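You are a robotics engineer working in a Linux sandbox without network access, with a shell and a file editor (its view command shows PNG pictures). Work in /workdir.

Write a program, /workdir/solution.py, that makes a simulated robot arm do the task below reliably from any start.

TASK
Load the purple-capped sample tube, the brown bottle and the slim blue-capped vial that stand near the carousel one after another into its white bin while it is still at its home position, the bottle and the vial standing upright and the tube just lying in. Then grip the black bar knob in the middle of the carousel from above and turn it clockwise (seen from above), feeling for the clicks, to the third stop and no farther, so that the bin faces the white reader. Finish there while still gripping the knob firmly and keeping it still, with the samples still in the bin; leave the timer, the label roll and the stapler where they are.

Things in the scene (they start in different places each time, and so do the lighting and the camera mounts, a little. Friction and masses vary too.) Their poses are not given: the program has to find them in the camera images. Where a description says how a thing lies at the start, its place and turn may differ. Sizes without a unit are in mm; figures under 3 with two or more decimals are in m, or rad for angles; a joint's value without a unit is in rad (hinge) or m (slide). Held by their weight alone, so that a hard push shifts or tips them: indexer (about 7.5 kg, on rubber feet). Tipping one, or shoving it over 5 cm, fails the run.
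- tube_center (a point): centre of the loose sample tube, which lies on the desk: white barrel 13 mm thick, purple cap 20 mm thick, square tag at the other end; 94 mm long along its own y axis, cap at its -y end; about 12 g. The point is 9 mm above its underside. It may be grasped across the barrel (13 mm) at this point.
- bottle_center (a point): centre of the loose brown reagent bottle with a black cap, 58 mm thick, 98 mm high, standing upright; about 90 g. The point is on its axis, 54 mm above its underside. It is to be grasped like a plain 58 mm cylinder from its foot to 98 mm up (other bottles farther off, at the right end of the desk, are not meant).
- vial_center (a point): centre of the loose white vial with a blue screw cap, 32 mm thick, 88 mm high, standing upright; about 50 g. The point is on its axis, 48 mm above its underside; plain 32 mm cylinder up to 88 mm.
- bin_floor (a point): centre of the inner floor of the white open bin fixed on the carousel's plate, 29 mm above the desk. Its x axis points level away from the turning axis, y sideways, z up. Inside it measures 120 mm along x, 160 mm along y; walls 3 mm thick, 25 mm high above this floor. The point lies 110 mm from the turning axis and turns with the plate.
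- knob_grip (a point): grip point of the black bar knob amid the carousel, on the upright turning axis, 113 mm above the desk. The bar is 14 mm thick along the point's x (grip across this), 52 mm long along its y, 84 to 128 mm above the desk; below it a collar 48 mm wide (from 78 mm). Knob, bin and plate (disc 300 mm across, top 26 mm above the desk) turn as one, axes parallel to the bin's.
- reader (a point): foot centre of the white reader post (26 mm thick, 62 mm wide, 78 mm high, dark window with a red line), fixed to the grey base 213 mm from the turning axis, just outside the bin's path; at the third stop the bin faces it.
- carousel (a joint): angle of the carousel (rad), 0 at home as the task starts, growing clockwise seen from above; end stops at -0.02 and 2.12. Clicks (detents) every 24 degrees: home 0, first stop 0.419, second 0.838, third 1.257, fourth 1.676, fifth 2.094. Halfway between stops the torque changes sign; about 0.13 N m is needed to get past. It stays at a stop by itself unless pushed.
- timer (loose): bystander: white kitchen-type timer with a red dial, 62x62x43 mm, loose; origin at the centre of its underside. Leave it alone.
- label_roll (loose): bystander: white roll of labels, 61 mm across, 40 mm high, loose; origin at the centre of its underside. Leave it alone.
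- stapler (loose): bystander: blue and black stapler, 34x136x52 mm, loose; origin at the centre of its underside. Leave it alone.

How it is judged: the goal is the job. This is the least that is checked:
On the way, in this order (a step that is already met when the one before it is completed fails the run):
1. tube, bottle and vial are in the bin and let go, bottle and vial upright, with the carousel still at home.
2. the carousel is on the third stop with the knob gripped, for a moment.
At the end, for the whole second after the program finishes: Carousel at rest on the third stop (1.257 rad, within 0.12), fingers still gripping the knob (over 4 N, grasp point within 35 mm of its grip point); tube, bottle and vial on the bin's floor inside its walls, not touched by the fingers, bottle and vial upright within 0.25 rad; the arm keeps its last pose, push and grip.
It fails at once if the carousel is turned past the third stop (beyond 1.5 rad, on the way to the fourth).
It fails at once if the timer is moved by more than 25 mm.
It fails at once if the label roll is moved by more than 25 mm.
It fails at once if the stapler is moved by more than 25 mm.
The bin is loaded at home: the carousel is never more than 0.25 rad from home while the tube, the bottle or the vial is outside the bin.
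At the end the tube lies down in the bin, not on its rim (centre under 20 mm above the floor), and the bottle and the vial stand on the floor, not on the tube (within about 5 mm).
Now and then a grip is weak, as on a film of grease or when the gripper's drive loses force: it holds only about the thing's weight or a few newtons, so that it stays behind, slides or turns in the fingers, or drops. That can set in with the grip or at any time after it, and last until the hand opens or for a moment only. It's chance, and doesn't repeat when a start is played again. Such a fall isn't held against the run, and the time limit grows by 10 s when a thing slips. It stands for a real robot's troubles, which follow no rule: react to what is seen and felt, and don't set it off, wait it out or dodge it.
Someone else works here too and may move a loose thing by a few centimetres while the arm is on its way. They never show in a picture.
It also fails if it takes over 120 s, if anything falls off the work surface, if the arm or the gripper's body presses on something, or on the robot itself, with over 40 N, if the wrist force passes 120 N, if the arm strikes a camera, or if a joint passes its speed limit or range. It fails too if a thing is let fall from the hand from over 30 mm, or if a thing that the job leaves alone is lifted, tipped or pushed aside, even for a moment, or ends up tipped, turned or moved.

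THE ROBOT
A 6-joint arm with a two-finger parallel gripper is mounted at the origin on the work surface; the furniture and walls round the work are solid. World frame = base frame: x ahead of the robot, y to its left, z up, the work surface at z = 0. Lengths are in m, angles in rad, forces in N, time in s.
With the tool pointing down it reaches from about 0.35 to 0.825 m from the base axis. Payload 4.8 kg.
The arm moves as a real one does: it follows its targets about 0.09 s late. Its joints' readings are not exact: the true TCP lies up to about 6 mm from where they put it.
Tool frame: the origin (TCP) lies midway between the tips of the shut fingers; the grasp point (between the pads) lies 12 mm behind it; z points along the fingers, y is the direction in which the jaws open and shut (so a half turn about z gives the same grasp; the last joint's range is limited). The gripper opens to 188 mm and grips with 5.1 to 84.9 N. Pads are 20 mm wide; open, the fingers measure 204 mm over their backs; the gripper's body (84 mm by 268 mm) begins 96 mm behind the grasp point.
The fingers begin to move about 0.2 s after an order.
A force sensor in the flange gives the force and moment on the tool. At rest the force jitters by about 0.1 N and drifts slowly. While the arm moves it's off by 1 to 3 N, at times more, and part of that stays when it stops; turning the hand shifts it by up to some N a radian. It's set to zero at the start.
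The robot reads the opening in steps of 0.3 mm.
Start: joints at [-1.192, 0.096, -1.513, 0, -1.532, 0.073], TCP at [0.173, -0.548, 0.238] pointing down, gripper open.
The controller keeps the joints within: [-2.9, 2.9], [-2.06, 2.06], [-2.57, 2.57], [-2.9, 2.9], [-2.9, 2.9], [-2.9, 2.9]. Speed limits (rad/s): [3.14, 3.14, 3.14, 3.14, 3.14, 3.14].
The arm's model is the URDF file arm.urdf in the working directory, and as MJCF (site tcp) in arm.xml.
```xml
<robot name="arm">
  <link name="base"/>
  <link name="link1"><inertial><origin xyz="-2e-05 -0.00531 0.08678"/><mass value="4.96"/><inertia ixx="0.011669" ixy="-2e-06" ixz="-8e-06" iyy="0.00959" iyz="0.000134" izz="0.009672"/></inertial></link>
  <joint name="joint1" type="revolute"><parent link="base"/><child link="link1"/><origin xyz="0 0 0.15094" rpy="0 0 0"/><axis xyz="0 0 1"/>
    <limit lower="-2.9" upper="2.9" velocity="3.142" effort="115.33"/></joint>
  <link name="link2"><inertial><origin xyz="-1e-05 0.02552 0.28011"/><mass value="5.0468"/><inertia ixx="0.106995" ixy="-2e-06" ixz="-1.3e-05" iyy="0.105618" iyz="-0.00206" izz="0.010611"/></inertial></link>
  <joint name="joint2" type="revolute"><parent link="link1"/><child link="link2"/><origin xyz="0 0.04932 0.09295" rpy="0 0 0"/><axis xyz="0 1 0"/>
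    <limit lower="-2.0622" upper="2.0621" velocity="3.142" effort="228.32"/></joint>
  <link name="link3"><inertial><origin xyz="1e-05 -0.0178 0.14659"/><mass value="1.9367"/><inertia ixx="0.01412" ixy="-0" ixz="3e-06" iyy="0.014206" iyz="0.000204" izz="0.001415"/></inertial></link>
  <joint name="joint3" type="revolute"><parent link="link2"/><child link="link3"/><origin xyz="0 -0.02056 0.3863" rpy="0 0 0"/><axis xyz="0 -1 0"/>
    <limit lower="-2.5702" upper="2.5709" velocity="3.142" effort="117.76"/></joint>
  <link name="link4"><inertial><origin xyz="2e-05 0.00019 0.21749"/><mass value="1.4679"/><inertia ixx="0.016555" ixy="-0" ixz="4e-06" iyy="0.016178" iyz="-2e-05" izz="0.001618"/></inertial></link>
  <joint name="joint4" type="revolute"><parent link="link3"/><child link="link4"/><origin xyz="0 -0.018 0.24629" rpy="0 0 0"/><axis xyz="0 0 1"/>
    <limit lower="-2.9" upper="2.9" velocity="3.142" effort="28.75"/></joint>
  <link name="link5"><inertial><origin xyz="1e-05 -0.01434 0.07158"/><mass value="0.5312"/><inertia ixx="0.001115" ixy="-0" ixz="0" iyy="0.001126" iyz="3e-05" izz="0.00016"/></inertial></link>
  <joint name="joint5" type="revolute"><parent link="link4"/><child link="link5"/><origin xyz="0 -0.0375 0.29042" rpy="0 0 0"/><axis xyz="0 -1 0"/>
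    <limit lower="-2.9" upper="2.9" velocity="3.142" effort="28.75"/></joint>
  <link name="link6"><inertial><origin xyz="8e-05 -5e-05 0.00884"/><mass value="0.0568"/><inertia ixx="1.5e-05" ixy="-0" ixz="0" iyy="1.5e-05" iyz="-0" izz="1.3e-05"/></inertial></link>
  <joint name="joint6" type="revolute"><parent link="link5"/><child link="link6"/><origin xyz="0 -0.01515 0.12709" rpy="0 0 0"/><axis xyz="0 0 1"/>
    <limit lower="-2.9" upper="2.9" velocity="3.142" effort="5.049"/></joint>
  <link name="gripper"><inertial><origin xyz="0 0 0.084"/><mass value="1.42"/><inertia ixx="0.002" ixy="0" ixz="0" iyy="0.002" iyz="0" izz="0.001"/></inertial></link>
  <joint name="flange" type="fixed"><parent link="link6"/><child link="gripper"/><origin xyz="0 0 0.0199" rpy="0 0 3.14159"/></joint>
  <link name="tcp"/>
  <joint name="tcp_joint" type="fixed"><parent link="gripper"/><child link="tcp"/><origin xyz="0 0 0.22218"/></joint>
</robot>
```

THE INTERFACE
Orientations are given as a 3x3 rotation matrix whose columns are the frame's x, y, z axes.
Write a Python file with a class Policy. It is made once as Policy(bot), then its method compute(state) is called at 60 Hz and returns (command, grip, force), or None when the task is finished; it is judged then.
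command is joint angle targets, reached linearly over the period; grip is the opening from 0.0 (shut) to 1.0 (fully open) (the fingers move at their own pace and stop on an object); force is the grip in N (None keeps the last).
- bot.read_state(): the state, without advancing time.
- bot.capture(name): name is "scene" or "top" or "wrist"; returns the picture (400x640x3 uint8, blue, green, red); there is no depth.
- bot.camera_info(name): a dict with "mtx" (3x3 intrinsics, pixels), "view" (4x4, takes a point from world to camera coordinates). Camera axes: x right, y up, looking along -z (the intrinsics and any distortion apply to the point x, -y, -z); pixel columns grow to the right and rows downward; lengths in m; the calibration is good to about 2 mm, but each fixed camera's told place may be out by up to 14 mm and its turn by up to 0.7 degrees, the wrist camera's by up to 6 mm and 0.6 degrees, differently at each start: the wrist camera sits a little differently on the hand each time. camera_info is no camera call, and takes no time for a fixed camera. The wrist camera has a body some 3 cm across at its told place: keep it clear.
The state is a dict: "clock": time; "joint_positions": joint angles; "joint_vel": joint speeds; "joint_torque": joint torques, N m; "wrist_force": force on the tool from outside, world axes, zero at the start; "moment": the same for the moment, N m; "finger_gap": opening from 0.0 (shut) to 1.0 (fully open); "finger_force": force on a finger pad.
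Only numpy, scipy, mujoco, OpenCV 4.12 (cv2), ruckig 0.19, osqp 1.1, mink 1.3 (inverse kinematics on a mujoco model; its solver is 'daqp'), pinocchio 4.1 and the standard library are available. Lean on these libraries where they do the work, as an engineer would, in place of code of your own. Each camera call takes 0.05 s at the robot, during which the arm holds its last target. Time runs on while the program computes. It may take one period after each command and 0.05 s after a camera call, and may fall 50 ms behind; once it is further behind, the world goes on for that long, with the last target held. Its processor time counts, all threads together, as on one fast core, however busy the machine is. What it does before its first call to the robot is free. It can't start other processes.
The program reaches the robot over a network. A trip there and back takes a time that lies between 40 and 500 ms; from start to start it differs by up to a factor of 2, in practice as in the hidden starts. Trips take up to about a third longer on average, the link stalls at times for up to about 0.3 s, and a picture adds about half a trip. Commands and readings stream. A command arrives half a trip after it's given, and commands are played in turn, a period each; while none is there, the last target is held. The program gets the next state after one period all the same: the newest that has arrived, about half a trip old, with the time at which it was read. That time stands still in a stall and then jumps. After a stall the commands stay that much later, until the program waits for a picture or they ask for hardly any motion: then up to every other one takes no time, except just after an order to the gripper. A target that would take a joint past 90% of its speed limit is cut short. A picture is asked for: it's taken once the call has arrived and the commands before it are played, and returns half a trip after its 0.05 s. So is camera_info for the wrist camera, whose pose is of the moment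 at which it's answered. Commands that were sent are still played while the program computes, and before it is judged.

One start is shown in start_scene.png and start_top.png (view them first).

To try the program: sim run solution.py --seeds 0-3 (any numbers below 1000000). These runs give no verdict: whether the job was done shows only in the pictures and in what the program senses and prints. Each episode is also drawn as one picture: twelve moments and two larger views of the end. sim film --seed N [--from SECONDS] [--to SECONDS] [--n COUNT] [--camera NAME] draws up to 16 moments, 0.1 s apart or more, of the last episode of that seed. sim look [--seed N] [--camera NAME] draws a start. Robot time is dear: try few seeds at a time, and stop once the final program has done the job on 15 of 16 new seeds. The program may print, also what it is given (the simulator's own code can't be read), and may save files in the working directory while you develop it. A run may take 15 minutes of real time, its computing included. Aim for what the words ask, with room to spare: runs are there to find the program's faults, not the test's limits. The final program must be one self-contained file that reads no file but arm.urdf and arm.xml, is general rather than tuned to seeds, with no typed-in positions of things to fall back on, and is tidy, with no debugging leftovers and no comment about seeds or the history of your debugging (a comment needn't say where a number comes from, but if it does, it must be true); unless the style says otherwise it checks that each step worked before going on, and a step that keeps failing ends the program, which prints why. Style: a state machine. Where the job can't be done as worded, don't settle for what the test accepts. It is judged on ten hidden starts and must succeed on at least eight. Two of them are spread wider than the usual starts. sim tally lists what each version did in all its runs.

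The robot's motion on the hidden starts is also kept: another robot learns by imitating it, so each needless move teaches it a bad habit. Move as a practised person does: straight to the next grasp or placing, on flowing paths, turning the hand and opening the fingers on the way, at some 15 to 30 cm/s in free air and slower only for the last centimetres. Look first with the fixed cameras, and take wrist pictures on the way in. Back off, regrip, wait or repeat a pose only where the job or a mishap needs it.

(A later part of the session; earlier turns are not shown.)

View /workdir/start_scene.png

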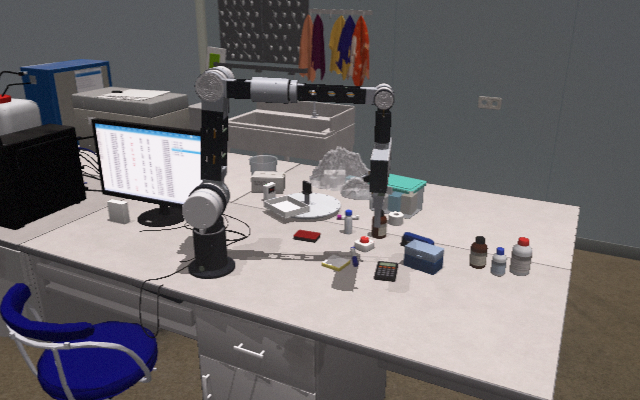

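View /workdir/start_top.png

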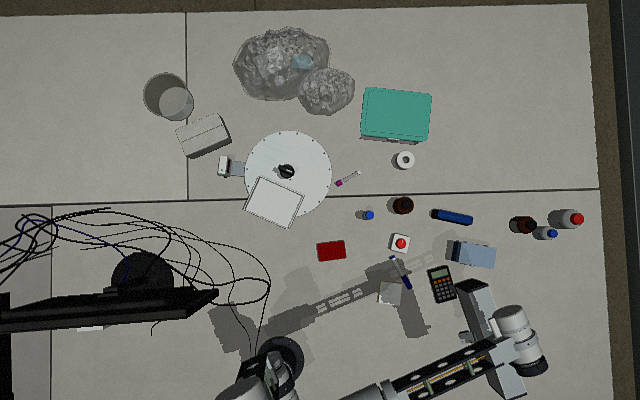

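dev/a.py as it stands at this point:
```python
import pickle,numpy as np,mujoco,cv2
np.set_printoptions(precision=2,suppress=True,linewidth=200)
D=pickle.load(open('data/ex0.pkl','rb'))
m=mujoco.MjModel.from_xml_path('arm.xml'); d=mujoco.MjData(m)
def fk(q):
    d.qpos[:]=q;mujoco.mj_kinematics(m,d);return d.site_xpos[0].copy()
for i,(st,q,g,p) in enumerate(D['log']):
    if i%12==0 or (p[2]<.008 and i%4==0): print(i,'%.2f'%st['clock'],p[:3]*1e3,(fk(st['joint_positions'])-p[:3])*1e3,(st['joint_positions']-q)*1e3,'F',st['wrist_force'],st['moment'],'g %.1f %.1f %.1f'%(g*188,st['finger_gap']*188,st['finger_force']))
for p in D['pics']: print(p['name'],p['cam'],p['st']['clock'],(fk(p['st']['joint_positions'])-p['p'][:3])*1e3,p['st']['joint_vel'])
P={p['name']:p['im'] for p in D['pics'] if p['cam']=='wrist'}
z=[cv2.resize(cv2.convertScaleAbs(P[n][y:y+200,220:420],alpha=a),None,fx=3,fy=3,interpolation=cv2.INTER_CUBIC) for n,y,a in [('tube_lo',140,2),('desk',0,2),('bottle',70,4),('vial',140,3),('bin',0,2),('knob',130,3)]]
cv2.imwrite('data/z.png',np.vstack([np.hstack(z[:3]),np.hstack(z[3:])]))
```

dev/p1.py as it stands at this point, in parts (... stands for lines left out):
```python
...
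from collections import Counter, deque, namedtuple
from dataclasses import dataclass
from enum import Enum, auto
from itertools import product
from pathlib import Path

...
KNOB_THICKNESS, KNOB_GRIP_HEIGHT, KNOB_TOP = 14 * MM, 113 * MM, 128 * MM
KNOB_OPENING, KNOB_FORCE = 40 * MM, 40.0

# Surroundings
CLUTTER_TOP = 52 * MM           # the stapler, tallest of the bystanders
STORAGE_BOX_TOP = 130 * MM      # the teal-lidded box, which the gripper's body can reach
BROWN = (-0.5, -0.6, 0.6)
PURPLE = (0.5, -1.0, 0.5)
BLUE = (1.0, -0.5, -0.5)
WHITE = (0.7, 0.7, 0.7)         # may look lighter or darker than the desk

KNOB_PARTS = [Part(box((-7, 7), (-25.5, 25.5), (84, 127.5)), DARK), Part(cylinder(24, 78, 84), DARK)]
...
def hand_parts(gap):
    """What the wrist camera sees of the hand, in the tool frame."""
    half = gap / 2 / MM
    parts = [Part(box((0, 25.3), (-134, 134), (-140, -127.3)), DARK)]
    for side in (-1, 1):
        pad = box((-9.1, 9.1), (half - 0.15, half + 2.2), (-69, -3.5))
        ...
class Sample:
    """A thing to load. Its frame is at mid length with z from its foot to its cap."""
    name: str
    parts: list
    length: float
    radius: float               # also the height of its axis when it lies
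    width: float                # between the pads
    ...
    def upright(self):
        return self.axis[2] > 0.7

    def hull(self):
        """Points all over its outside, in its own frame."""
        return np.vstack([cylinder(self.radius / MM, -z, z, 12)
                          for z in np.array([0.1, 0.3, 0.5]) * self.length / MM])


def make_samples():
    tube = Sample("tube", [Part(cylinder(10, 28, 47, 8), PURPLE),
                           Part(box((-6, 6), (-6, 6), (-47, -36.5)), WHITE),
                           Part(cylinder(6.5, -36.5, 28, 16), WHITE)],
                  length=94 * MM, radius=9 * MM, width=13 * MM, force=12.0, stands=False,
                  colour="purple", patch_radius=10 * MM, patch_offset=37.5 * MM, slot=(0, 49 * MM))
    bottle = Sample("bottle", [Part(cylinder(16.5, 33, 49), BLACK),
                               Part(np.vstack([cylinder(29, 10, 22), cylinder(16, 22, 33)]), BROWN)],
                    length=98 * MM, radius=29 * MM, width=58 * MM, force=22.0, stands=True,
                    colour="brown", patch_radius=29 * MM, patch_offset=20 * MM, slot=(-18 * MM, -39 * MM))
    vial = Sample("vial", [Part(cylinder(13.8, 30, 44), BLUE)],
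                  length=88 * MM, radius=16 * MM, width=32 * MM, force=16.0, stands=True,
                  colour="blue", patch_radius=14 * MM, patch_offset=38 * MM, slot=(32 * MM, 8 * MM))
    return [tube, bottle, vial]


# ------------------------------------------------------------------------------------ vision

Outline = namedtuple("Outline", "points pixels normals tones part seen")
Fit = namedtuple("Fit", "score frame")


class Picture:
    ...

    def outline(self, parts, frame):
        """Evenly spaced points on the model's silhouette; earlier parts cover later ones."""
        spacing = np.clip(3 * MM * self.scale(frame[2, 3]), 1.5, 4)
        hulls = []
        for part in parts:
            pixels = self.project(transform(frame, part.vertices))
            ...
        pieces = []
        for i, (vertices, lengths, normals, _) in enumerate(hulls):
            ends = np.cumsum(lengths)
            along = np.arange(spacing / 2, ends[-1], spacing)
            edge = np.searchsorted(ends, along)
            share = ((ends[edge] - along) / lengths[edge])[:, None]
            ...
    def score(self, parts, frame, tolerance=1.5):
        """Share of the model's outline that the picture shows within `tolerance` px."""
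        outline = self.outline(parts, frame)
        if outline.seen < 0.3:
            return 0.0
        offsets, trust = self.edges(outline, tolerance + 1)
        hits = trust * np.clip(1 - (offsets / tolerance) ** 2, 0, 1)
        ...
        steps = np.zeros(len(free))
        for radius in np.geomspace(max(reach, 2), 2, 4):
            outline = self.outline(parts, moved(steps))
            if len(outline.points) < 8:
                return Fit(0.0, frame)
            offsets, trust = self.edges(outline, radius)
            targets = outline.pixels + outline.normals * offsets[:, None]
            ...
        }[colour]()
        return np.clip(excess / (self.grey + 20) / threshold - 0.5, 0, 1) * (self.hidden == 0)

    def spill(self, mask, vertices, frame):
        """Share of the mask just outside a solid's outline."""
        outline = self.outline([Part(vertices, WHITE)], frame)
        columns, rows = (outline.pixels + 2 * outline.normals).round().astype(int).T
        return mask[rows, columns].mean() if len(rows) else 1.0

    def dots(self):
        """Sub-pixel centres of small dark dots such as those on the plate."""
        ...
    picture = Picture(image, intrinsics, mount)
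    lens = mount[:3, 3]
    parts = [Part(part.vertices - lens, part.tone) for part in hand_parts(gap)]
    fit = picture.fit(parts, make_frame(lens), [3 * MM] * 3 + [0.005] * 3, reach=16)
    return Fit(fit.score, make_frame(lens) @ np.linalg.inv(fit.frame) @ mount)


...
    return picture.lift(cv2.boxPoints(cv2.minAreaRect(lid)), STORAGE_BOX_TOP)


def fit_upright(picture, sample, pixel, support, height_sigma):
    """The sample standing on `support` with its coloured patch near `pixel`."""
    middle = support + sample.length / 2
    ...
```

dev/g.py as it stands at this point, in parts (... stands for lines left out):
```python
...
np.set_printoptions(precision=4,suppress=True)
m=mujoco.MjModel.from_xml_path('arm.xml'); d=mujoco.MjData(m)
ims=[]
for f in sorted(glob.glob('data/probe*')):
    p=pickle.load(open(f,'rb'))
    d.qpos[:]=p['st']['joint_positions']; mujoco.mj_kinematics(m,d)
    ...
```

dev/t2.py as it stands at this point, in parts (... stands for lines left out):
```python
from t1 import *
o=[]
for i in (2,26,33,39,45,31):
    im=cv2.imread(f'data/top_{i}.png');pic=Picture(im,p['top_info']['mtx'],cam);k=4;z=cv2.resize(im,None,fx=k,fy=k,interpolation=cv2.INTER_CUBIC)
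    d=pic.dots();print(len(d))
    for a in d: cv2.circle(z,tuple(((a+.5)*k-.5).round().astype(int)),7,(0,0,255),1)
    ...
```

```bash
cd /workdir; python3 - <<'E'
s=open('dev/p1.py').read()
s=s[:s.index("def fit_upright")]
s=s.replace('''        spacing = np.clip(3 * MM * self.scale(frame[2, 3]), 1.5, 4)
''','').replace("np.arange(spacing / 2, ends[-1], spacing)","np.arange(1, ends[-1], np.clip(ends[-1] / 50, 1.5, 4))")
s=s.replace('''        if outline.seen < 0.3:
            return 0.0''','''        if len(outline.points) < 8:
            return 0.0''')
s=s.replace('''    def spill(self, mask, vertices, frame):
        """Share of the mask just outside a solid's outline."""
        outline = self.outline([Part(vertices, WHITE)], frame)
        columns, rows = (outline.pixels + 2 * outline.normals).round().astype(int).T
        return mask[rows, columns].mean() if len(rows) else 1.0
''','''    def plausibility(self, mask, vertices, frame):
        """1 if a solid is mostly in sight and its colour `mask` ends at its outline, else less."""
        outline = self.outline([Part(vertices, WHITE)], frame)
        if outline.seen < 0.3:
            return 0.0
        columns, rows = (outline.pixels + 2 * outline.normals).round().astype(int).T
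        return 1 - 1.5 * mask[rows, columns].mean()
''')
s=s.replace('''    fit = picture.fit(parts, make_frame(lens), [3 * MM] * 3 + [0.005] * 3, reach=16)
''','''    starts = [make_frame(lens + np.array([x, y, 0]) * MM) for x, y in product((-4, 0, 4), repeat=2)]
    start = max(starts, key=lambda frame: picture.score(parts, frame, 6))
    fit = picture.fit(parts, start, [4 * MM] * 3 + [0.004] * 3, reach=9)
''')
s=s.replace("box((0, 25.3), (-134, 134), (-140, -127.3))","box((0, 25.3), (-80, 80), (-170, -127.3))")
s=s.replace("    parts: list\n","    parts: list                 # what shows of it from above ...\n    side_parts: list            # ... and what shows as well when it lies\n")
a=s.index("def make_samples");b=s.index("# ------------------------------------------------------------------------------------ vision")
s=s[:a]+'''def make_samples():
    tube = Sample(
        "tube", [Part(cylinder(10, 28, 47, 8), PURPLE)],
        [Part(box((-6, 6), (-6, 6), (-47, -36.5)), BRIGHT), Part(cylinder(6.5, -36.5, 28, 16), WHITE)],
        length=94 * MM, radius=9 * MM, width=13 * MM, force=12.0, stands=False,
        colour="purple", patch_radius=10 * MM, patch_offset=37.5 * MM, slot=(0, 49 * MM))
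    bottle = Sample(
        "bottle", [Part(cylinder(16.5, 33, 49), BLACK),
                   Part(np.vstack([cylinder(29, 10, 22), cylinder(16, 22, 33)]), BROWN)],
        [Part(cylinder(29, -49, 10), WHITE)],
        length=98 * MM, radius=29 * MM, width=58 * MM, force=22.0, stands=True,
        colour="brown", patch_radius=29 * MM, patch_offset=20 * MM, slot=(-18 * MM, -39 * MM))
    vial = Sample(
        "vial", [Part(cylinder(13.8, 30, 44), BLUE)],
        [Part(np.vstack([cylinder(16, -44, 24), cylinder(12, 24, 30)]), WHITE)],
        length=88 * MM, radius=16 * MM, width=32 * MM, force=16.0, stands=True,
        colour="blue", patch_radius=14 * MM, patch_offset=38 * MM, slot=(32 * MM, 8 * MM))
    return [tube, bottle, vial]


'''+s[b:]
s=s.replace("WHITE = (0.7","BRIGHT = (0.6, 0.6, 0.6)\nWHITE = (0.7")
s=s.replace('''    def hull(self):''','''    def model(self, frame):
        return self.parts if frame[2, 2] > 0.7 else self.parts + self.side_parts

    @cached_property
    def hull(self):''')
s=s.replace("from itertools import product","from functools import cached_property\nfrom inspect import isgenerator\nfrom itertools import product")
s=s.replace("# Surroundings",'''# Grasping and moving
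FINGER_PLAY = 11 * MM           # between each open pad and the thing
RELEASE_PLAY = 7 * MM
STANDING_TIP_HEIGHT = 57 * MM   # finger tips on a standing sample pass over all the bystanders
LYING_TIP_HEIGHT = 2 * MM
GOOD_CLEARANCE, MIN_CLEARANCE = 8 * MM, 1 * MM
TRAVEL_SPEED, CARRY_SPEED, TURN_SPEED = 0.27, 0.21, 0.6
MAX_TRIES = 5

# Outline scores
SURE, LIKELY = 0.62, 0.45

# Surroundings''')
s+='''# ------------------------------------------------------------------------------------- scene

class Scene:
    """What is where, in the frame of the arm's own joint readings."""

    def __init__(self):
        self.samples = make_samples()
        self.carousel = None            # frame
        self.home = None                # heading of the bin at home
        self.storage_box = None         # corners
        self.desk = 0.0
        self.registered = False         # the top camera's map has been lined up with the arm
        self.carousel_sighted = False

    @property
    def bin_heading(self):
        return heading_of(self.carousel[:3, 0])

    @property
    def angle(self):
        """How far the carousel has turned clockwise from home."""
        return wrap(self.home - self.bin_heading)

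    @property
    def bin_floor(self):
        return self.carousel @ make_frame([*BIN_CENTRE, BIN_FLOOR])

    def room_in_bin(self, points):
        """Distance by which the outermost of these points is inside the bin's walls."""
        return np.min(BIN_HALF - np.abs(transform(np.linalg.inv(self.bin_floor), points)[..., :2]))

    def support(self, point):
        """Height of the surface that a thing at `point` rests on."""
        if self.room_in_bin(point) > -BIN_WALL:
            return self.carousel[2, 3] + BIN_FLOOR
        if np.linalg.norm((point - self.carousel[:3, 3])[:2]) < PLATE_RADIUS:
            return self.carousel[2, 3] + PLATE_TOP
        return self.desk

    def sits_in_bin(self, sample):
        return (sample.upright == sample.stands
                and self.room_in_bin(transform(sample.frame, sample.hull)) > -4 * MM)

    def survey(self, picture):
        """Map the desk from the top camera. Returns the names of the things not found."""
        ring = find_dot_ring(picture, 0.0, 0.1 * MM)
        if ring is None:
            return ["carousel"]
        self.carousel = face_bin(picture, ring)
        self.home = self.bin_heading
        self.storage_box = find_storage_box(picture)
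        return [sample.name for sample in self.samples if not self.locate(picture, sample, thorough=False)]

    def register(self, shift):
        """Shift the top camera's map by the error that the first close look has shown."""
        if not self.registered and np.linalg.norm(shift[:2]) < 25 * MM:
            for frame in [self.carousel] + [sample.frame for sample in self.samples]:
                frame[:2, 3] += shift[:2]
            if self.storage_box is not None:
                self.storage_box[:, :2] += shift[:2]
        self.registered = True

    def sight_carousel(self, picture, expected_heading=None):
        """Update the carousel's frame from a wrist picture; False if it does not show."""
        ring = find_dot_ring(picture, self.desk, 5 * MM)
        if ring is None or np.linalg.norm((ring - self.carousel)[:2, 3]) > 50 * MM:
            return False
        if expected_heading is None:
            frame = face_bin(picture, ring)
        else:
            error = wrap(heading_of(ring[:3, 0]) - expected_heading, STOP)
            frame = level_frame(ring[:3, 3], expected_heading + error)
        change = frame @ np.linalg.inv(self.carousel)
        for sample in self.samples:
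            if sample.loaded:
                sample.frame = change @ sample.frame
        self.carousel, self.desk = frame, frame[2, 3]
        if not self.carousel_sighted:
            self.home, self.carousel_sighted = self.bin_heading, True
        return True

    def locate(self, picture, sample, within=np.inf, height_sigma=0.0, thorough=True):
        """Update a sample's frame from a picture, searching `within` of where it was; False if unseen.

        Unless `thorough`, it is taken to stand or lie as it did before.
        """
        mask = picture.colour_mask(sample.colour)
        known = sample.frame is not None
        upright = sample.upright if known else sample.stands
        height = sample.centre[2] if known else sample.radius
        pixels = patches(mask, sample.patch_radius * picture.scale(height + upright * sample.patch_offset))
        points = picture.lift(pixels, height + upright * sample.patch_offset)
        distances = np.linalg.norm((points - (sample.centre if known else self.carousel[:3, 3]))[:, :2], axis=1)
        pixels = [pixels[i] for i in np.argsort(distances) if distances[i] < within and within_reach(points[i])]

        any_heading = np.radians(np.arange(0, 360, 9))
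        if upright:
            postures = [[None], any_heading]
        else:
            postures = [[heading_of(sample.axis)]] * known + [any_heading] + [[None]] * sample.stands
        best = Fit(0.0, None)
        for headings, pixel in product(postures if thorough else postures[:1], pixels):
            fit = self.fit_at(picture, sample, pixel, headings, height_sigma)
            score = fit.score * picture.plausibility(mask, sample.hull, fit.frame)
            if score > best.score:
                best = Fit(score, fit.frame)
            if known and best.score > SURE:
                break
        if best.score < LIKELY:
            return False
        sample.frame = best.frame
        return True

    def fit_at(self, picture, sample, pixel, headings, height_sigma):
        """Fit a sample whose coloured patch is at `pixel`, lying along one of `headings` (None: upright)."""
        upright = headings[0] is None
        rest = sample.length / 2 if upright else sample.radius
        sigma = [15 * MM, 15 * MM, height_sigma, 0, 0, 0 if upright else 0.2]

        def guess(heading):
            frame = make_frame(np.zeros(3)) if upright else lying_frame(np.zeros(3), heading)
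            offset = frame[:3, 2] * sample.patch_offset
            support = self.support(picture.lift(pixel, self.desk + PLATE_TOP / 2 + rest + offset[2]) - offset)
            frame[:3, 3] = picture.lift(pixel, support + rest + offset[2]) - offset
            return frame

        frames = [guess(heading) for heading in headings]
        parts = sample.model(frames[0])
        reach = 0.5 * sample.patch_radius * picture.scale(frames[0][2, 3])
        if len(frames) > 1:
            frames.sort(key=lambda frame: -picture.score(parts, frame, max(reach, 1.5)))
        return max((picture.fit(parts, frame, sigma, reach) for frame in frames[:3]), key=lambda fit: fit.score)

    def obstacles(self, without=None, above=-np.inf, slack=0.0):
        """Everything higher than `above` that the hand could meet; loose samples `slack` wider."""
        def on_carousel(a, b, radius, top):
            ends = transform(self.carousel, np.array([[*a, top], [*b, top]]))
            return [*ends[0, :2], *ends[1, :2], radius, ends[0, 2]]

        corners = BIN_CENTRE + (BIN_HALF + BIN_WALL / 2) * [[1, 1], [1, -1], [-1, -1], [-1, 1]]
        reader = level_frame(np.zeros(3), self.angle - GOAL_STOP * STOP)[:2, :2] @ [[READER_DISTANCE] * 2,
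                                                                                    [-20 * MM, 20 * MM]]
        rows = [on_carousel((0, 0), (0, 0), PLATE_RADIUS, PLATE_TOP),
                on_carousel((0, 0), (0, 0), 24 * MM, 84 * MM),
                on_carousel((0, -19 * MM), (0, 19 * MM), 8 * MM, KNOB_TOP),
                on_carousel(*reader.T, 16 * MM, READER_TOP)]
        rows += [on_carousel(corners[i - 1], corners[i], BIN_WALL / 2, BIN_TOP) for i in range(4)]
        if self.storage_box is not None:
            lid = self.storage_box[:, :2]
            rows += [[*lid[i - step], *lid[i], 3 * MM, self.desk + STORAGE_BOX_TOP]
                     for i in range(4) for step in (1, 2)]
        for sample in self.samples:
            if sample is not without:
                half = sample.axis[:2] * (sample.length / 2 - sample.radius / 2)
                top = sample.centre[2] + (sample.length / 2 if sample.upright else sample.radius)
                rows.append([*(sample.centre[:2] - half), *(sample.centre[:2] + half),
                             sample.radius + slack * (not sample.loaded), top])
        return Obstacles(np.array([row for row in rows if row[-1] > above]))


class Obstacles:
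    """Columns standing on the desk; each row is a line segment (x, y, x, y), a radius and a top."""

    def __init__(self, rows):
        self.start, self.end = rows[:, 0] + 1j * rows[:, 1], rows[:, 2] + 1j * rows[:, 3]
        self.radius, self.top = rows[:, 4], rows[:, 5]

    def sideways(self, points):
        offset, span = (points[:, :2] @ [1, 1j])[:, None] - self.start, self.end - self.start
        along = np.clip((offset * span.conj()).real / (np.abs(span) ** 2 + 1e-12), 0, 1)
        return np.abs(offset - along * span) - self.radius

    def clearance(self, points):
        return np.maximum(self.sideways(points), points[:, 2:] - self.top).min()

    def headroom(self, points, floor, margin):
        """Height of the points above `floor` and above whatever is within `margin` of them."""
        below = np.where(self.sideways(points) < margin, self.top, floor).max(axis=1)
        return (points[:, 2] - np.maximum(below, floor)).min()


# ---------------------------------------------------------------------------------- planning

Plan = namedtuple("Plan", "pose clearance")
BODY_POINTS = np.vstack([box(np.linspace(-42, 42, 5), np.linspace(-134, 134, 17), [-108]),
                         box((-42, 42), np.linspace(-134, 134, 7), [-160]),
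                         box((50, 88), (-20, 20), [-185])])


def hand_points(gap):
    """Points on the fingers, the gripper's body and the wrist camera, in the tool frame."""
    half = gap / 2 / MM
    finger = np.vstack([box((-10, 0, 10), (half, half + 8), (0, -30)),
                        box((-16, 0, 16), (half + 2, half + 12), (-62, -85))])
    return np.vstack([finger, finger * [1, -1, 1], BODY_POINTS])


def best_plan(options, clearance_of, arm):
    """The cheapest reachable of the (cost, pose) options with good clearance, else the clearest."""
    tight = []
    for _, pose in sorted(options, key=lambda option: option[0]):
        plan = Plan(pose, clearance_of(pose))
        if plan.clearance < GOOD_CLEARANCE:
            tight.append(plan)
        elif arm.can_reach(pose):
            return plan
    tight.sort(key=lambda plan: -round(plan.clearance / (2 * MM)))
    return next((plan for plan in tight[:40] if arm.can_reach(plan.pose)), Plan(None, -np.inf))


def wrist_allows(position, yaw, turn=0.0):
    """Whether the last joint can take this yaw here and then `turn` further clockwise."""
    return -2.6 < heading_of(position) - yaw < 2.6 - turn


def nearby_yaws(yaw, step, current):
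    """The yaws `yaw` + k * `step` within a good half turn of `current`."""
    nearest = current + wrap(yaw - current, step)
    count = int(np.pi / step + 0.5)
    return nearest + step * np.arange(-count, count + 1)


def grasp_options(scene, sample, current_yaw):
    """(cost, pose) of the ways to take hold of a sample."""
    if sample.upright:
        position = sample.centre + (STANDING_TIP_HEIGHT - sample.length / 2) * UP
        for yaw in nearby_yaws(current_yaw, np.radians(15), current_yaw):
            yield abs(yaw - current_yaw), np.array([*position, yaw, 0, 0])
        return
    underside = sample.centre[2] - sample.radius
    for yaw in nearby_yaws(heading_of(sample.axis), np.pi, current_yaw):
        turning = abs(yaw - current_yaw) + abs(wrap(yaw - scene.bin_heading - np.pi))
        if sample.stands:
            # It has fallen over: lean the hand over its cap, so that it can be stood up again.
            towards_cap = np.sign(direction(yaw) @ sample.axis)
            for lean, along in product(np.radians([45, 35, 55, 25]), np.array([10, 20, 0]) * MM):
                pose = np.array([*(sample.centre + sample.axis * along), yaw, towards_cap * lean, 0])
                pose[:3] += hand_frame(pose)[:3, 2] * PAD_DEPTH
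                pose[2] = max(pose[2], underside + 10 * MM * np.sin(lean) + LYING_TIP_HEIGHT)
                yield 0.2 * turning + 3 * abs(lean - np.pi / 4) + 20 * abs(along - 10 * MM), pose
        else:
            # Rolling the hand about the tube lifts one end of the wide gripper body over a neighbour.
            for roll, along in product(np.radians([0, -6, 6, -11, 11]), np.array([0, -10, 10, -20]) * MM):
                pose = np.array([*(sample.centre + sample.axis * along), yaw, 0, roll])
                tips = underside + LYING_TIP_HEIGHT + 20 * MM * abs(np.sin(roll))
                pose[:3] += hand_frame(pose)[:3, 2] * (sample.centre[2] - tips)
                yield 0.2 * turning + 8 * abs(roll) + 40 * abs(along), pose


def plan_grasp(scene, arm, sample):
    obstacles = scene.obstacles(without=sample, above=scene.support(sample.centre) + 5 * MM)
    points = hand_points(sample.width + 2 * FINGER_PLAY)
    options = [(cost, pose) for cost, pose in grasp_options(scene, sample, arm.pose[3])
               if wrist_allows(pose, pose[3])]
    return best_plan(options, lambda pose: obstacles.clearance(transform(hand_frame(pose), points)), arm)


def plan_placing(scene, arm, sample, held):
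    """Where the hand sets down a sample whose frame in the hand is `held`."""
    floor = scene.bin_floor
    obstacles = scene.obstacles(without=sample, above=floor[2, 3] + 5 * MM)
    hull = transform(held, sample.hull)
    points = np.vstack([hand_points(sample.width + 2 * RELEASE_PLAY), hull])
    if sample.stands:
        pitch = np.arctan2(-held[0, 2], -held[2, 2])
        yaws = nearby_yaws(arm.pose[3], np.radians(15), arm.pose[3])
        rest, room = sample.length / 2, sample.radius
    else:
        pitch = 0.0
        yaws = nearby_yaws(scene.bin_heading, np.pi / 2, arm.pose[3])
        rest, room = sample.radius, sample.radius + 8 * MM

    slot = transform(floor, np.array([*sample.slot, 0]))
    spots = [slot] + [transform(floor, np.array([x, y, 0]) * MM)
                      for x, y in product(range(-36, 37, 9), range(-54, 55, 9))]
    spots = [spot for spot in spots if obstacles.clearance(spot[None]) > room]
    options = []
    for yaw in yaws:
        pose = np.array([0, 0, 0, yaw, pitch, 0])
        frame = hand_frame(pose)
        if not wrist_allows(slot, yaw) or frame[:2, 2] @ (sample.centre - slot)[:2] > 0.01:
            continue        # a leaning hand leans back the way it came, which is known to be free
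        offset = rest * UP - transform(frame, held[:3, 3])
        offset[2] = max(offset[2], MM)
        if sample.stands:
            cost = abs(yaw - arm.pose[3])
        else:               # radially, with the camera towards the knob
            cost = 3 * abs(wrap(yaw - scene.bin_heading - np.pi))
        options += [(cost + 60 * np.linalg.norm(spot - slot), np.array([*(spot + offset), *pose[3:]]))
                    for spot in spots]

    def clearance_of(pose):
        return obstacles.clearance(transform(hand_frame(pose), points))

    return best_plan(sorted(options, key=lambda option: option[0])[:600], clearance_of, arm)


def plan_knob_grip(scene, current_yaw):
    position = transform(scene.carousel, (KNOB_GRIP_HEIGHT - PAD_DEPTH) * UP)
    remaining = max(GOAL_STOP * STOP - scene.angle, 0)
    yaws = [yaw for yaw in nearby_yaws(scene.bin_heading + np.pi / 2, np.pi, current_yaw)
            if wrist_allows(position, yaw, remaining)]
    return np.array([*position, min(yaws, key=lambda yaw: abs(yaw - current_yaw)), 0, 0])


def stroke(distance, speed, acceleration=0.9, braking=0.9):
    """Share of `distance` covered at each tick of a jerk-limited move from rest to rest."""
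    if distance < 0.01 * MM:
        return np.ones(1)
    request, trajectory = ruckig.InputParameter(1), ruckig.Trajectory(1)
    request.current_position, request.target_position = [0.0], [distance]
    request.max_velocity, request.max_jerk = [speed], [6 * acceleration]
    request.max_acceleration, request.min_acceleration = [acceleration], [-braking]
    ruckig.Ruckig(1).calculate(request, trajectory)
    times = np.minimum(np.arange(DT, trajectory.duration + DT, DT), trajectory.duration)
    return np.array([trajectory.at_time(t)[0][0] for t in times]) / distance


class Router:
    """Flowing paths for the hand and its load: a rise, a crossing and a descent that overlap."""

    SIDE_MARGIN = 15 * MM
    ARC = 14 * MM                   # extra height over which the corners are rounded
    FUNNEL = 2.5 * MM               # sideways play when leaving or entering straight up or down

    def __init__(self, obstacles, desk, points, margin=10 * MM, speed=TRAVEL_SPEED):
        self.obstacles, self.floor = obstacles, desk + CLUTTER_TOP
        self.points, self.margin, self.speed = points, margin, speed

    def safe_height(self, pose):
        """Lowest TCP height at which the hand may move sideways at this pose."""
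        points = transform(hand_frame(pose), self.points)
        return pose[2] - self.obstacles.headroom(points, self.floor, self.SIDE_MARGIN) + self.margin

    def above(self, pose):
        return np.array([*pose[:2], self.safe_height(pose) + self.ARC, *pose[3:]])

    def path(self, start, goal, gentle_end=False):
        """Poses for each tick, and the tick from which the fingers are clear of what they left."""
        change = (goal - start) * [1, 1, 0, 1, 1, 1]
        distance = np.linalg.norm(change[:2])
        length = max(distance, 0.17 * abs(change[3]), 0.3 * np.abs(change[4:]).max())
        shares = np.empty(0)
        if length > 2 * self.FUNNEL:
            shares = np.linspace(self.FUNNEL, length - self.FUNNEL, int(length / (14 * MM)) + 2) / length

        def track(share, bulge):
            poses = start + share[:, None] * change
            poses[:, :2] += (4 * share * (1 - share))[:, None] * bulge * change[1::-1] * [-1, 1]
            return poses

        # Curve round something tall rather than climb over it.
        level = max(start[2], goal[2])
        tracks = []
        for bulge in (0, 0.1, -0.1, 0.2, -0.2):
            heights = np.array([self.safe_height(pose) for pose in track(shares, bulge)])
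            climb = heights.max(initial=level) - level
            tracks.append((climb + 0.3 * abs(bulge) * distance, bulge, heights))
            if climb < 15 * MM or distance < 0.15:
                break
        _, bulge, heights = min(tracks, key=lambda option: option[0])
        needed = heights.max(initial=-np.inf)
        cruise = level if needed < level - self.ARC / 4 else needed + self.ARC

        rise = start[2] + (cruise - start[2]) * stroke(cruise - start[2], 0.8 * self.speed)
        cross = stroke(length, self.speed)
        passing = np.searchsorted(cross, shares)
        risen = np.searchsorted(rise, heights)
        cross_start = max((risen - passing).max(initial=0), 0)
        cross_end = cross_start + len(cross)

        # Descend as slowly as will still finish with the crossing, and never below a safe height.
        drop = cruise - goal[2]
        descents = []
        for speed in np.geomspace(0.03, 0.7 * self.speed, 7):
            descent = drop * stroke(drop, speed, braking=0.25 if gentle_end else 0.7)
            sunk = np.searchsorted(descent, cruise - heights)
            earliest = (cross_start + passing - sunk)[heights > goal[2]].max(initial=0)
            begin = max(earliest, len(rise) - 6, cross_end - len(descent))
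            descents.append((begin + len(descent), begin, descent))
        end, descent_start, descent = min(descents, key=lambda option: option[0])

        ticks = np.arange(max(end, len(rise)))
        poses = track(np.interp(ticks - cross_start, np.arange(len(cross)), cross, left=0), bulge)
        poses[:, 2] = (np.interp(ticks, np.arange(len(rise)), rise)
                       - np.interp(ticks - descent_start, np.arange(len(descent)), descent, left=0))
        return poses, risen[0] if len(risen) else len(rise) - 1


# --------------------------------------------------------------------------------------- arm

class Arm:
    """Commands and readings. The generator methods yield one command per tick."""

    def __init__(self, bot):
        self.bot = bot
        model_file = Path("arm.xml") if Path("arm.xml").exists() else Path(__file__).with_name("arm.xml")
        model = mujoco.MjModel.from_xml_path(str(model_file))
        self.target, self.scratch = mink.Configuration(model), mink.Configuration(model)
        self.task = mink.FrameTask("tcp", "site", position_cost=1.0, orientation_cost=0.3)
        self.limits = [mink.ConfigurationLimit(model)]
        self.lifts = deque(maxlen=4)
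        self.sense(bot.read_state())
        self.target.update(self.state["joint_positions"])
        frame = self.frame()
        angles = Rotation.from_matrix(frame[:3, :3] * [1, -1, -1]).as_euler("ZYX")
        self.pose = np.append(frame[:3, 3], angles)
        self.step = np.zeros(6)
        self.opening, self.force = FULL_OPENING, None
        self.mount = self.intrinsics = None

    def sense(self, state):
        self.state = state
        self.lifts.append(state["wrist_force"][2])

    @property
    def gap(self):
        return self.state["finger_gap"] * FULL_OPENING

    @property
    def lift(self):
        """Upward force on the hand, smoothed."""
        return np.mean(self.lifts)

    def frame(self):
        """The tool frame according to the latest joint readings."""
        self.scratch.update(self.state["joint_positions"])
        return self.scratch.get_transform_frame_to_world("tcp", "site").as_matrix()

    def solve(self, configuration, pose):
        self.task.set_target(mink.SE3.from_matrix(hand_frame(pose)))
        for _ in range(2):
            velocity = mink.solve_ik(configuration, [self.task], 1.0, "daqp", 1e-6, limits=self.limits)
            configuration.integrate_inplace(velocity, 1.0)

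    def can_reach(self, pose):
        """Whether the arm gets there from here, clear of its joint limits and the wrist singularity."""
        self.scratch.update(self.target.q)
        for share in np.linspace(0.15, 1, 7):
            self.solve(self.scratch, self.pose + share * (pose - self.pose))
            q = self.scratch.q
            if not (0.35 < -q[2] < 2.45 and 0.35 < -q[4] < 2.4 and np.abs(q).max() < 2.8):
                return False
        return np.linalg.norm(self.task.compute_error(self.scratch)) < 2 * MM

    def command(self, pose):
        self.step, self.pose = pose - self.pose, pose
        self.solve(self.target, pose)
        return self.target.q, self.opening / FULL_OPENING, self.force

    def follow(self, poses, until=lambda: False):
        """Play the poses; True if `until` cut them short."""
        for pose in poses:
            if until():
                return True
            yield self.command(pose)
        return False

    def hold(self, seconds, until=lambda: False):
        return (yield from self.follow([self.pose] * round(seconds / DT), until))

    def brake(self):
        yield from self.follow(self.pose + np.cumsum(np.linspace(1, 0, 15))[:, None] * self.step)

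    def shift(self, change, speed):
        """Move by a small `change` of pose."""
        size = max(np.linalg.norm(change[:3]), 0.17 * np.abs(change[3:]).max())
        yield from self.follow(self.pose + stroke(size, speed)[:, None] * change)

    def ease_off(self):
        """Stop pressing down: raise the target to where the hand has been stopped."""
        yield from self.shift(np.array([0, 0, max(self.frame()[2, 3] - self.pose[2], 0), 0, 0, 0]), 0.1)

    def close(self, width, force):
        """Shut the fingers; True once they press firmly on something of about this width."""
        def on_it():
            return -3 * MM < self.gap - width < 7 * MM

        def firm():
            return on_it() and self.state["finger_force"] > 0.6 * force

        self.opening, self.force = 0.0, force
        yield from self.hold(2.0, lambda: on_it() or self.gap < width)
        return (yield from self.hold(0.7, firm))

    def open(self, opening):
        """Open the fingers; True once they are seen to have let go."""
        self.opening = opening
        return (yield from self.hold(2.0, lambda: self.gap > opening - 8 * MM and self.state["finger_force"] < 1))

    def capture(self, name):
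        image = self.bot.capture(name)
        self.sense(self.bot.read_state())
        return image

    def camera(self, name):
        """Intrinsics and frame of a camera as the robot tells them."""
        info = self.bot.camera_info(name)
        return np.array(info["mtx"]), np.linalg.inv(info["view"]) * [1, -1, -1, 1]

    def top_picture(self):
        return Picture(self.capture("top"), *self.camera("top"))

    def calibrate(self):
        """Find how the wrist camera sits on the hand; False if the fingers are not made out."""
        self.intrinsics, camera = self.camera("wrist")
        image = self.capture("wrist")
        score, self.mount = calibrate_wrist_camera(image, self.intrinsics,
                                                   np.linalg.inv(self.frame()) @ camera, self.gap)
        return score > LIKELY

    def wrist_picture(self):
        image = self.capture("wrist")
        frame = self.frame()
        picture = Picture(image, self.intrinsics, frame @ self.mount)
        picture.hide([part.vertices for part in hand_parts(self.gap)], frame)
        return picture


# ----------------------------------------------------------------------------- state machine

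class State(Enum):
    SURVEY = auto()
    CHOOSE = auto()
    APPROACH = auto()
    SIGHT = auto()
    SEARCH = auto()
    GRASP = auto()
    CARRY = auto()
    CHECK_BIN = auto()
    SET_DOWN = auto()
    APPROACH_KNOB = auto()
    SIGHT_KNOB = auto()
    GRIP_KNOB = auto()
    TURN = auto()
    VERIFY = auto()
    DONE = auto()
    FAILED = auto()


class Policy:
    """Each state is the method of the same name: it does its step, checks it and names the next."""

    def __init__(self, bot):
        self.scene = Scene()
        self.arm = Arm(bot)
        self.tries = Counter()
        self.sample = None          # the one being loaded
        self.held = None            # its frame in the hand
        self.goal = None            # hand pose of the coming grasp or placing
        self.astray = False         # the sample has been dropped or has not been where expected
        self.commands = self.run()

    def compute(self, state):
        self.arm.sense(state)
        return next(self.commands, None)

    def run(self):
        state = State.SURVEY
        while state not in (State.DONE, State.FAILED):
            outcome = getattr(self, state.name.lower())()
            state = (yield from outcome) if isgenerator(outcome) else outcome

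    def say(self, message):
        print(f"[{self.arm.state['clock']:5.1f} s] {message}")

    def fail(self, reason):
        self.say(f"giving up: {reason}")
        return State.FAILED

    def retry(self, trouble, state):
        self.tries[trouble] += 1
        if self.tries[trouble] >= MAX_TRIES:
            return self.fail(f"{trouble}, {MAX_TRIES} times")
        self.say(f"{trouble}; trying again")
        return state

    def router(self, gap, slack=0.0):
        """Router for the empty hand."""
        return Router(self.scene.obstacles(slack=slack), self.scene.desk, hand_points(gap))

    def laden_router(self, slack=0.0):
        """Router for the hand with its sample, which may have slid or swung lower."""
        sample = self.sample
        points = np.vstack([hand_points(sample.width), transform(self.held, sample.hull),
                            self.held[:3, 3] + UP * 30 * MM])
        return Router(self.scene.obstacles(without=sample, slack=slack), self.scene.desk, points,
                      margin=20 * MM, speed=CARRY_SPEED)

    def travel(self, router, goal, opening):
        """Take the empty hand to `goal`, setting the fingers once they are clear."""
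        poses, clear = router.path(self.arm.pose, goal)
        yield from self.arm.follow(poses[:clear])
        self.arm.opening = opening
        yield from self.arm.follow(poses[clear:])

    def descend_and_close(self, width, force):
        """Go down to the goal and grip. Returns what went wrong, with the fingers open again, or None."""
        arm = self.arm
        opening, free = arm.opening, arm.lift

        def blocked():
            return arm.lift - free > 12 and arm.frame()[2, 3] > self.goal[2] + 6 * MM

        poses, _ = self.router(opening).path(arm.pose, self.goal, gentle_end=True)
        if (yield from arm.follow(poses, blocked)):
            yield from arm.ease_off()
            return "the fingers met something on the way down"
        for _ in range(2):
            firm = yield from arm.close(width, force)
            stopped, weak = blocked(), abs(arm.gap - width) < 3 * MM
            if firm and not stopped:
                return None
            yield from arm.ease_off()
            yield from arm.open(opening)
            if stopped or not weak:
                return "the fingers missed"
            self.say("the grip is weak; gripping again")
        return "the grip stays weak"

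    def has_lost_sample(self):
        return self.arm.gap < self.sample.width - 5 * MM

    def note_drop(self):
        """Expect the sample under the place where it left the fingers."""
        sample, centre = self.sample, transform(self.arm.frame(), self.held[:3, 3])
        rest = sample.length / 2 if sample.upright else sample.radius
        sample.frame[:3, 3] = [*centre[:2], self.scene.support(centre) + rest]
        self.astray = True
        yield from self.arm.brake()
        return self.retry(f"the {sample.name} slipped out of the fingers", State.APPROACH)

    def review_bin(self, picture):
        """See whether what was put in the bin is there. One that is hidden is given the benefit."""
        for sample in self.scene.samples:
            if sample.loaded and self.scene.locate(picture, sample, within=0.15):
                sample.loaded = sample.confirmed = self.scene.sits_in_bin(sample)

    # Loading

    def survey(self):
        missing = self.scene.survey(self.arm.top_picture())
        if missing:
            return self.retry(f"the top camera does not show the {' or the '.join(missing)}", State.SURVEY)
        if not self.arm.calibrate():
            return self.retry("the wrist camera does not show the fingers", State.SURVEY)
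        return State.CHOOSE

    def choose(self):
        """Take the samples in the order asked for, unless a later one is in the way."""
        waiting = [sample for sample in self.scene.samples if not sample.loaded]
        if not waiting:
            return State.APPROACH_KNOB
        plans = {}
        for sample in waiting:
            plans[sample] = plan_grasp(self.scene, self.arm, sample)
            if plans[sample].clearance >= GOOD_CLEARANCE:
                break
        self.sample = max(plans, key=lambda sample: plans[sample].clearance)
        self.astray = False
        return State.APPROACH

    def approach(self):
        """Bring the hand over the sample, turned and opened for it."""
        sample, opening = self.sample, self.sample.width + 2 * FINGER_PLAY
        grasp = plan_grasp(self.scene, self.arm, sample).pose
        yaw = self.arm.pose[3] if grasp is None or self.astray else grasp[3]
        router = self.router(max(opening, self.arm.opening * self.scene.registered), slack=30 * MM)
        view = router.above(np.array([*sample.centre, yaw, 0, 0]))
        if self.astray:
            view[2] = max(view[2], self.scene.desk + KNOB_TOP + 30 * MM)
        if not self.arm.can_reach(view):
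            return self.fail(f"the {sample.name} is out of reach")
        yield from self.travel(router, view, opening)
        return State.SIGHT

    def sight(self):
        """Take a close look at the sample and its neighbours, and settle the grasp."""
        scene, sample = self.scene, self.sample
        picture = self.arm.wrist_picture()
        expected = sample.frame
        measure_height = not scene.carousel_sighted and not sample.stands
        if not scene.locate(picture, sample, 0.3 if self.astray else 0.15, 3 * MM * measure_height):
            return self.retry(f"the {sample.name} is not where it was expected", State.SEARCH)
        found, sample.frame = sample.frame, expected
        scene.register((found - expected)[:3, 3])
        sample.frame = found
        if measure_height:
            scene.desk += np.clip(sample.centre[2] - sample.radius - scene.support(sample.centre), -7 * MM, 7 * MM)
            scene.carousel[2, 3] = scene.desk
            found[2, 3] = scene.support(sample.centre) + sample.radius
        for other in scene.samples:
            if other is not sample and np.linalg.norm((other.centre - sample.centre)[:2]) < 0.13:
                scene.locate(picture, other, within=0.08, thorough=False)

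        if scene.sits_in_bin(sample):
            sample.loaded = sample.confirmed = True
            return State.CHOOSE
        self.astray = False
        if np.linalg.norm((sample.centre - self.arm.pose[:3])[:2]) > 70 * MM:
            return self.retry(f"the {sample.name} has moved away", State.APPROACH)
        self.goal, clearance = plan_grasp(scene, self.arm, sample)
        if clearance < MIN_CLEARANCE:
            return self.retry(f"there is no room to grasp the {sample.name}", State.CHOOSE)
        return State.GRASP

    def search(self):
        """Rise for a wider view; failing that, ask the top camera."""
        scene, arm, sample = self.scene, self.arm, self.sample
        view = np.array([*arm.pose[:2], max(arm.pose[2], 0.28), *arm.pose[3:]])
        if arm.pose[2] > 0.27:
            # Nothing from here before: swing round the base so that the arm hides another part.
            view[:3] = transform(level_frame(np.zeros(3), -0.5), view[:3])
            view[3] -= 0.5
        if arm.can_reach(view):
            yield from self.travel(self.router(arm.opening, slack=30 * MM), view, arm.opening)
        if scene.locate(arm.wrist_picture(), sample) or scene.locate(arm.top_picture(), sample):
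            return State.APPROACH
        return self.retry(f"the {sample.name} is nowhere to be seen", State.SEARCH)

    def grasp(self):
        sample = self.sample
        trouble = yield from self.descend_and_close(sample.width, sample.force)
        if trouble:
            return self.retry(f"{sample.name}: {trouble}", State.APPROACH)
        self.held = np.linalg.inv(self.arm.frame()) @ sample.frame
        self.held[1, 3] = 0.0
        return State.CARRY

    def carry(self):
        """Lift the sample and bring it over its place in the bin."""
        self.goal, clearance = plan_placing(self.scene, self.arm, self.sample, self.held)
        if clearance < MIN_CLEARANCE:
            return self.fail(f"there is no room in the bin for the {self.sample.name}")
        router = self.laden_router(slack=20 * MM)
        poses, _ = router.path(self.arm.pose, router.above(self.goal))
        if (yield from self.arm.follow(poses, self.has_lost_sample)):
            return (yield from self.note_drop())
        return State.CHECK_BIN

    def check_bin(self):
        """See how the sample now sits in the fingers, where the bin is and what is in it."""
        scene, arm, sample = self.scene, self.arm, self.sample
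        picture = arm.wrist_picture()
        if self.has_lost_sample():
            return (yield from self.note_drop())
        frame = arm.frame()
        self.held = np.linalg.inv(frame) @ find_in_hand(picture, sample, frame @ self.held)
        picture.hide([sample.hull], frame @ self.held)
        if not scene.sight_carousel(picture, scene.bin_heading) and not scene.carousel_sighted:
            return self.retry("the wrist camera does not show the carousel", State.CHECK_BIN)
        self.review_bin(picture)
        self.goal, clearance = plan_placing(scene, arm, sample, self.held)
        if clearance < MIN_CLEARANCE:
            return self.fail(f"there is no room in the bin for the {sample.name}")
        return State.SET_DOWN

    def set_down(self):
        """Lower the sample until the floor is felt, and let go."""
        arm, sample = self.arm, self.sample
        free = arm.lift
        poses, _ = self.laden_router().path(arm.pose, self.goal, gentle_end=True)
        if not (yield from arm.follow(poses, lambda: arm.lift - free > 6 or self.has_lost_sample())):
            creep = arm.pose - np.arange(0, 7 * MM, 5 * MM * DT)[:, None] * [0, 0, 1, 0, 0, 0]
            yield from arm.follow(creep, lambda: arm.lift - free > 2 or self.has_lost_sample())
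        if self.has_lost_sample():
            return (yield from self.note_drop())
        frame = arm.frame()
        sample.frame = frame @ self.held
        sample.frame[2, 3] += self.goal[2] - frame[2, 3]
        arm.opening = sample.width + 2 * RELEASE_PLAY
        yield from arm.ease_off()
        if not (yield from arm.open(arm.opening)):
            return self.fail("the fingers do not open")
        sample.loaded, sample.confirmed = True, False
        self.say(f"the {sample.name} is set down in the bin")
        return State.CHOOSE

    # Turning

    def approach_knob(self):
        router = self.router(max(KNOB_OPENING, self.arm.opening))
        yield from self.travel(router, router.above(plan_knob_grip(self.scene, self.arm.pose[3])), KNOB_OPENING)
        return State.SIGHT_KNOB

    def sight_knob(self):
        """Locate the knob and make sure, while still at home, that all is in the bin."""
        scene = self.scene
        picture = self.arm.wrist_picture()
        if not scene.sight_carousel(picture):
            return self.retry("the wrist camera does not show the carousel", State.SIGHT_KNOB)
        if scene.angle < STOP / 2:
            self.review_bin(picture)
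            for sample in scene.samples:
                if not sample.confirmed:
                    sample.loaded = False
                    return self.retry(f"the {sample.name} is not seen to sit in the bin", State.CHOOSE)
        knob = picture.fit(KNOB_PARTS, scene.carousel, [2 * MM, 2 * MM, 0, 0, 0, 0], reach=4)
        if knob.score > LIKELY:
            scene.carousel = knob.frame
        self.goal = plan_knob_grip(scene, self.arm.pose[3])
        return State.GRIP_KNOB

    def grip_knob(self):
        trouble = yield from self.descend_and_close(KNOB_THICKNESS, KNOB_FORCE)
        return self.retry(f"knob: {trouble}", State.APPROACH_KNOB) if trouble else State.TURN

    def turn(self):
        arm = self.arm
        remaining = GOAL_STOP * STOP - self.scene.angle
        poses = arm.pose - stroke(remaining, TURN_SPEED, 1.5, 1.0)[:, None] * [0, 0, 0, remaining, 0, 0]
        yield from arm.follow(poses)
        yield from arm.hold(0.6)
        return State.VERIFY

    def verify(self):
        picture = self.arm.wrist_picture()
        self.scene.sight_carousel(picture)
        self.review_bin(picture)
        self.say(f"angle {self.scene.angle:.3f} {[(s.loaded, s.confirmed) for s in self.scene.samples]}")
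        return State.DONE
'''
s=s.replace('''# ------------------------------------------------------------------------------------- scene''','''def find_in_hand(picture, sample, expected):
    """Frame of a held sample, which may have slid down in the fingers from the `expected` one."""
    parts = sample.model(expected)
    best = Fit(LIKELY, expected)
    for slide in np.array([0, 12, 24, 36] if sample.stands else [0]) * MM:
        start = make_frame(expected[:3, 3] - slide * UP, expected[:3, :3])
        fit = picture.fit(parts, start, [3 * MM, 3 * MM, 8 * MM * sample.stands, 0, 0, 0], reach=7)
        best = max(best, fit, key=lambda fit: fit.score)
        if best.score > SURE:
            break
    frame = best.frame.copy()
    if frame[2, 3] > expected[2, 3] - 3 * MM:
        frame[2, 3] = expected[2, 3]
    return frame


# ------------------------------------------------------------------------------------- scene''')
open('solution.py','w').write(s)
E
cat > dev/wrap.py <<'E'
"""Development wrapper: runs solution.Policy and records pictures, fits and the command stream."""
import sys, time, pickle, hashlib, numpy as np
sys.path.insert(0,'/workdir')
import solution as S
np.set_printoptions(precision=1,suppress=True,linewidth=200)
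class Policy(S.Policy):
    def __init__(s,bot):
        s.log=[];s.pics=[];s.st=None;s.ev=[]
        super().__init__(bot)
        cap=s.arm.capture
        def capture(name):
            im=cap(name);s.pics.append(dict(cam=name,im=im,st=s.arm.state,phase=s.st,sample=s.sample and s.sample.name,held=s.held));return im
        s.arm.capture=capture;s.top=s.arm.camera('top')
        for st in S.State:
            n=st.name.lower()
            if hasattr(s,n):
                def w(f=getattr(s,n),n=n):
                    if s.pics and 'after' not in s.pics[-1]:
                        sc=s.scene;s.pics[-1]['after']=dict(car=None if sc.carousel is None else sc.carousel.copy(),desk=sc.desk,held=s.held,goal=s.goal,fr={a.name:None if a.frame is None else a.frame.copy() for a in sc.samples})
                    s.st=n;s.ev.append((len(s.log),s.arm.state['clock'],n,s.sample and s.sample.name));return f()
                setattr(s,n,w)
    def tamper(s,c): return c
    def compute(s,st):
        t=time.process_time()
        try: c=super().compute(st)
        except Exception:
            import traceback;traceback.print_exc(file=sys.stdout);c=None
        if c is None:
            tag='%d'%(time.time()*1000)
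            pickle.dump(dict(log=s.log,pics=s.pics,ev=s.ev,mount=s.arm.mount,K=s.arm.intrinsics,top=s.top),open(f'/workdir/data/run_{tag}.pkl','wb'));print('saved',tag)
            return None
        c=s.tamper(c)
        s.log.append((st,c,s.arm.pose.copy(),s.st,time.process_time()-t));return c
E
cat > dev/offline.py <<'E'
"""Dry run of the planning on the still top pictures."""
import sys,time,pickle,glob; sys.path.insert(0,'.')
from solution import *
np.set_printoptions(precision=2,suppress=True,linewidth=200); cv2.setNumThreads(1)
p=pickle.load(open(sorted(glob.glob('data/probe*'))[1],'rb'))
class Bot:
    def read_state(s): return p['st']
def go(arm,poses):
    q=np.array([arm.command(x)[0] for x in poses]);v=np.linalg.norm(np.diff(poses[:,:3],axis=0),axis=1)*60
    return '%.1fs z%.0f v%.2f q%.1f'%(len(poses)/60,poses[:,2].max()*1e3,v.max(),np.abs(np.diff(q,axis=0)).max()*60)
for i in range(int(sys.argv[1]),int(sys.argv[2])):
    P=Policy(Bot());sc,arm=P.scene,P.arm;t=time.time()
    miss=sc.survey(Picture(cv2.imread(f'data/top_{i}.png'),p['top_info']['mtx'],np.linalg.inv(p['top_info']['view'])*[1,-1,-1,1]))
    print(i,miss,'survey %.2f'%(time.time()-t))
    while P.choose()==State.APPROACH:
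        s=P.sample;t=time.time();g=plan_grasp(sc,arm,s);op=s.width+22*MM;r=P.router(op,.03);pa=r.path(arm.pose,r.above(np.array([*s.centre,g.pose[3],0,0])))[0];t1=time.time()-t
        a=go(arm,pa);b=go(arm,P.router(op).path(arm.pose,g.pose,True)[0])
        P.held=np.linalg.inv(hand_frame(g.pose))@s.frame;t=time.time();pl=plan_placing(sc,arm,s,P.held);r=P.laden_router(.02);pa=r.path(arm.pose,r.above(pl.pose))[0];t2=time.time()-t
        c=go(arm,pa);d=go(arm,P.laden_router().path(arm.pose,pl.pose,True)[0]);s.frame=hand_frame(pl.pose)@P.held;s.loaded=True
        print('   %-6s'%s.name,g.pose[3:],'cl %3.0f'%(g.clearance*1e3),'|',a,'|',b,'|',c,'|',d,'| yaw %.2f cl %.0f'%(pl.pose[3],pl.clearance*1e3),transform(np.linalg.inv(sc.bin_floor),s.centre).round(3)*1e3,'%.2f %.2f'%(t1,t2))
E
OMP_NUM_THREADS=1 python3 dev/offline.py 0 48
```

```text
Traceback (most recent call last):
  File "/workdir/dev/offline.py", line 13, in <module>
    miss=sc.survey(Picture(cv2.imread(f'data/top_{i}.png'),p['top_info']['mtx'],np.linalg.inv(p['top_info']['view'])*[1,-1,-1,1]))
  File "/workdir/solution.py", line 536, in survey
    return [sample.name for sample in self.samples if not self.locate(picture, sample, thorough=False)]
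                                                          ~~~~~~~~~~~^^^^^^^^^^^^^^^^^^^^^^^^^^^^^^^^^
  File "/workdir/solution.py", line 584, in locate
    postures = [[heading_of(sample.axis)]] * known + [any_heading] + [[None]] * sample.stands
                            ^^^^^^^^^^^
  File "/workdir/solution.py", line 178, in axis
    return self.frame[:3, 2]
           ~~~~~~~~~~^^^^^^^
TypeError: 'NoneType' object is not subscriptable
```

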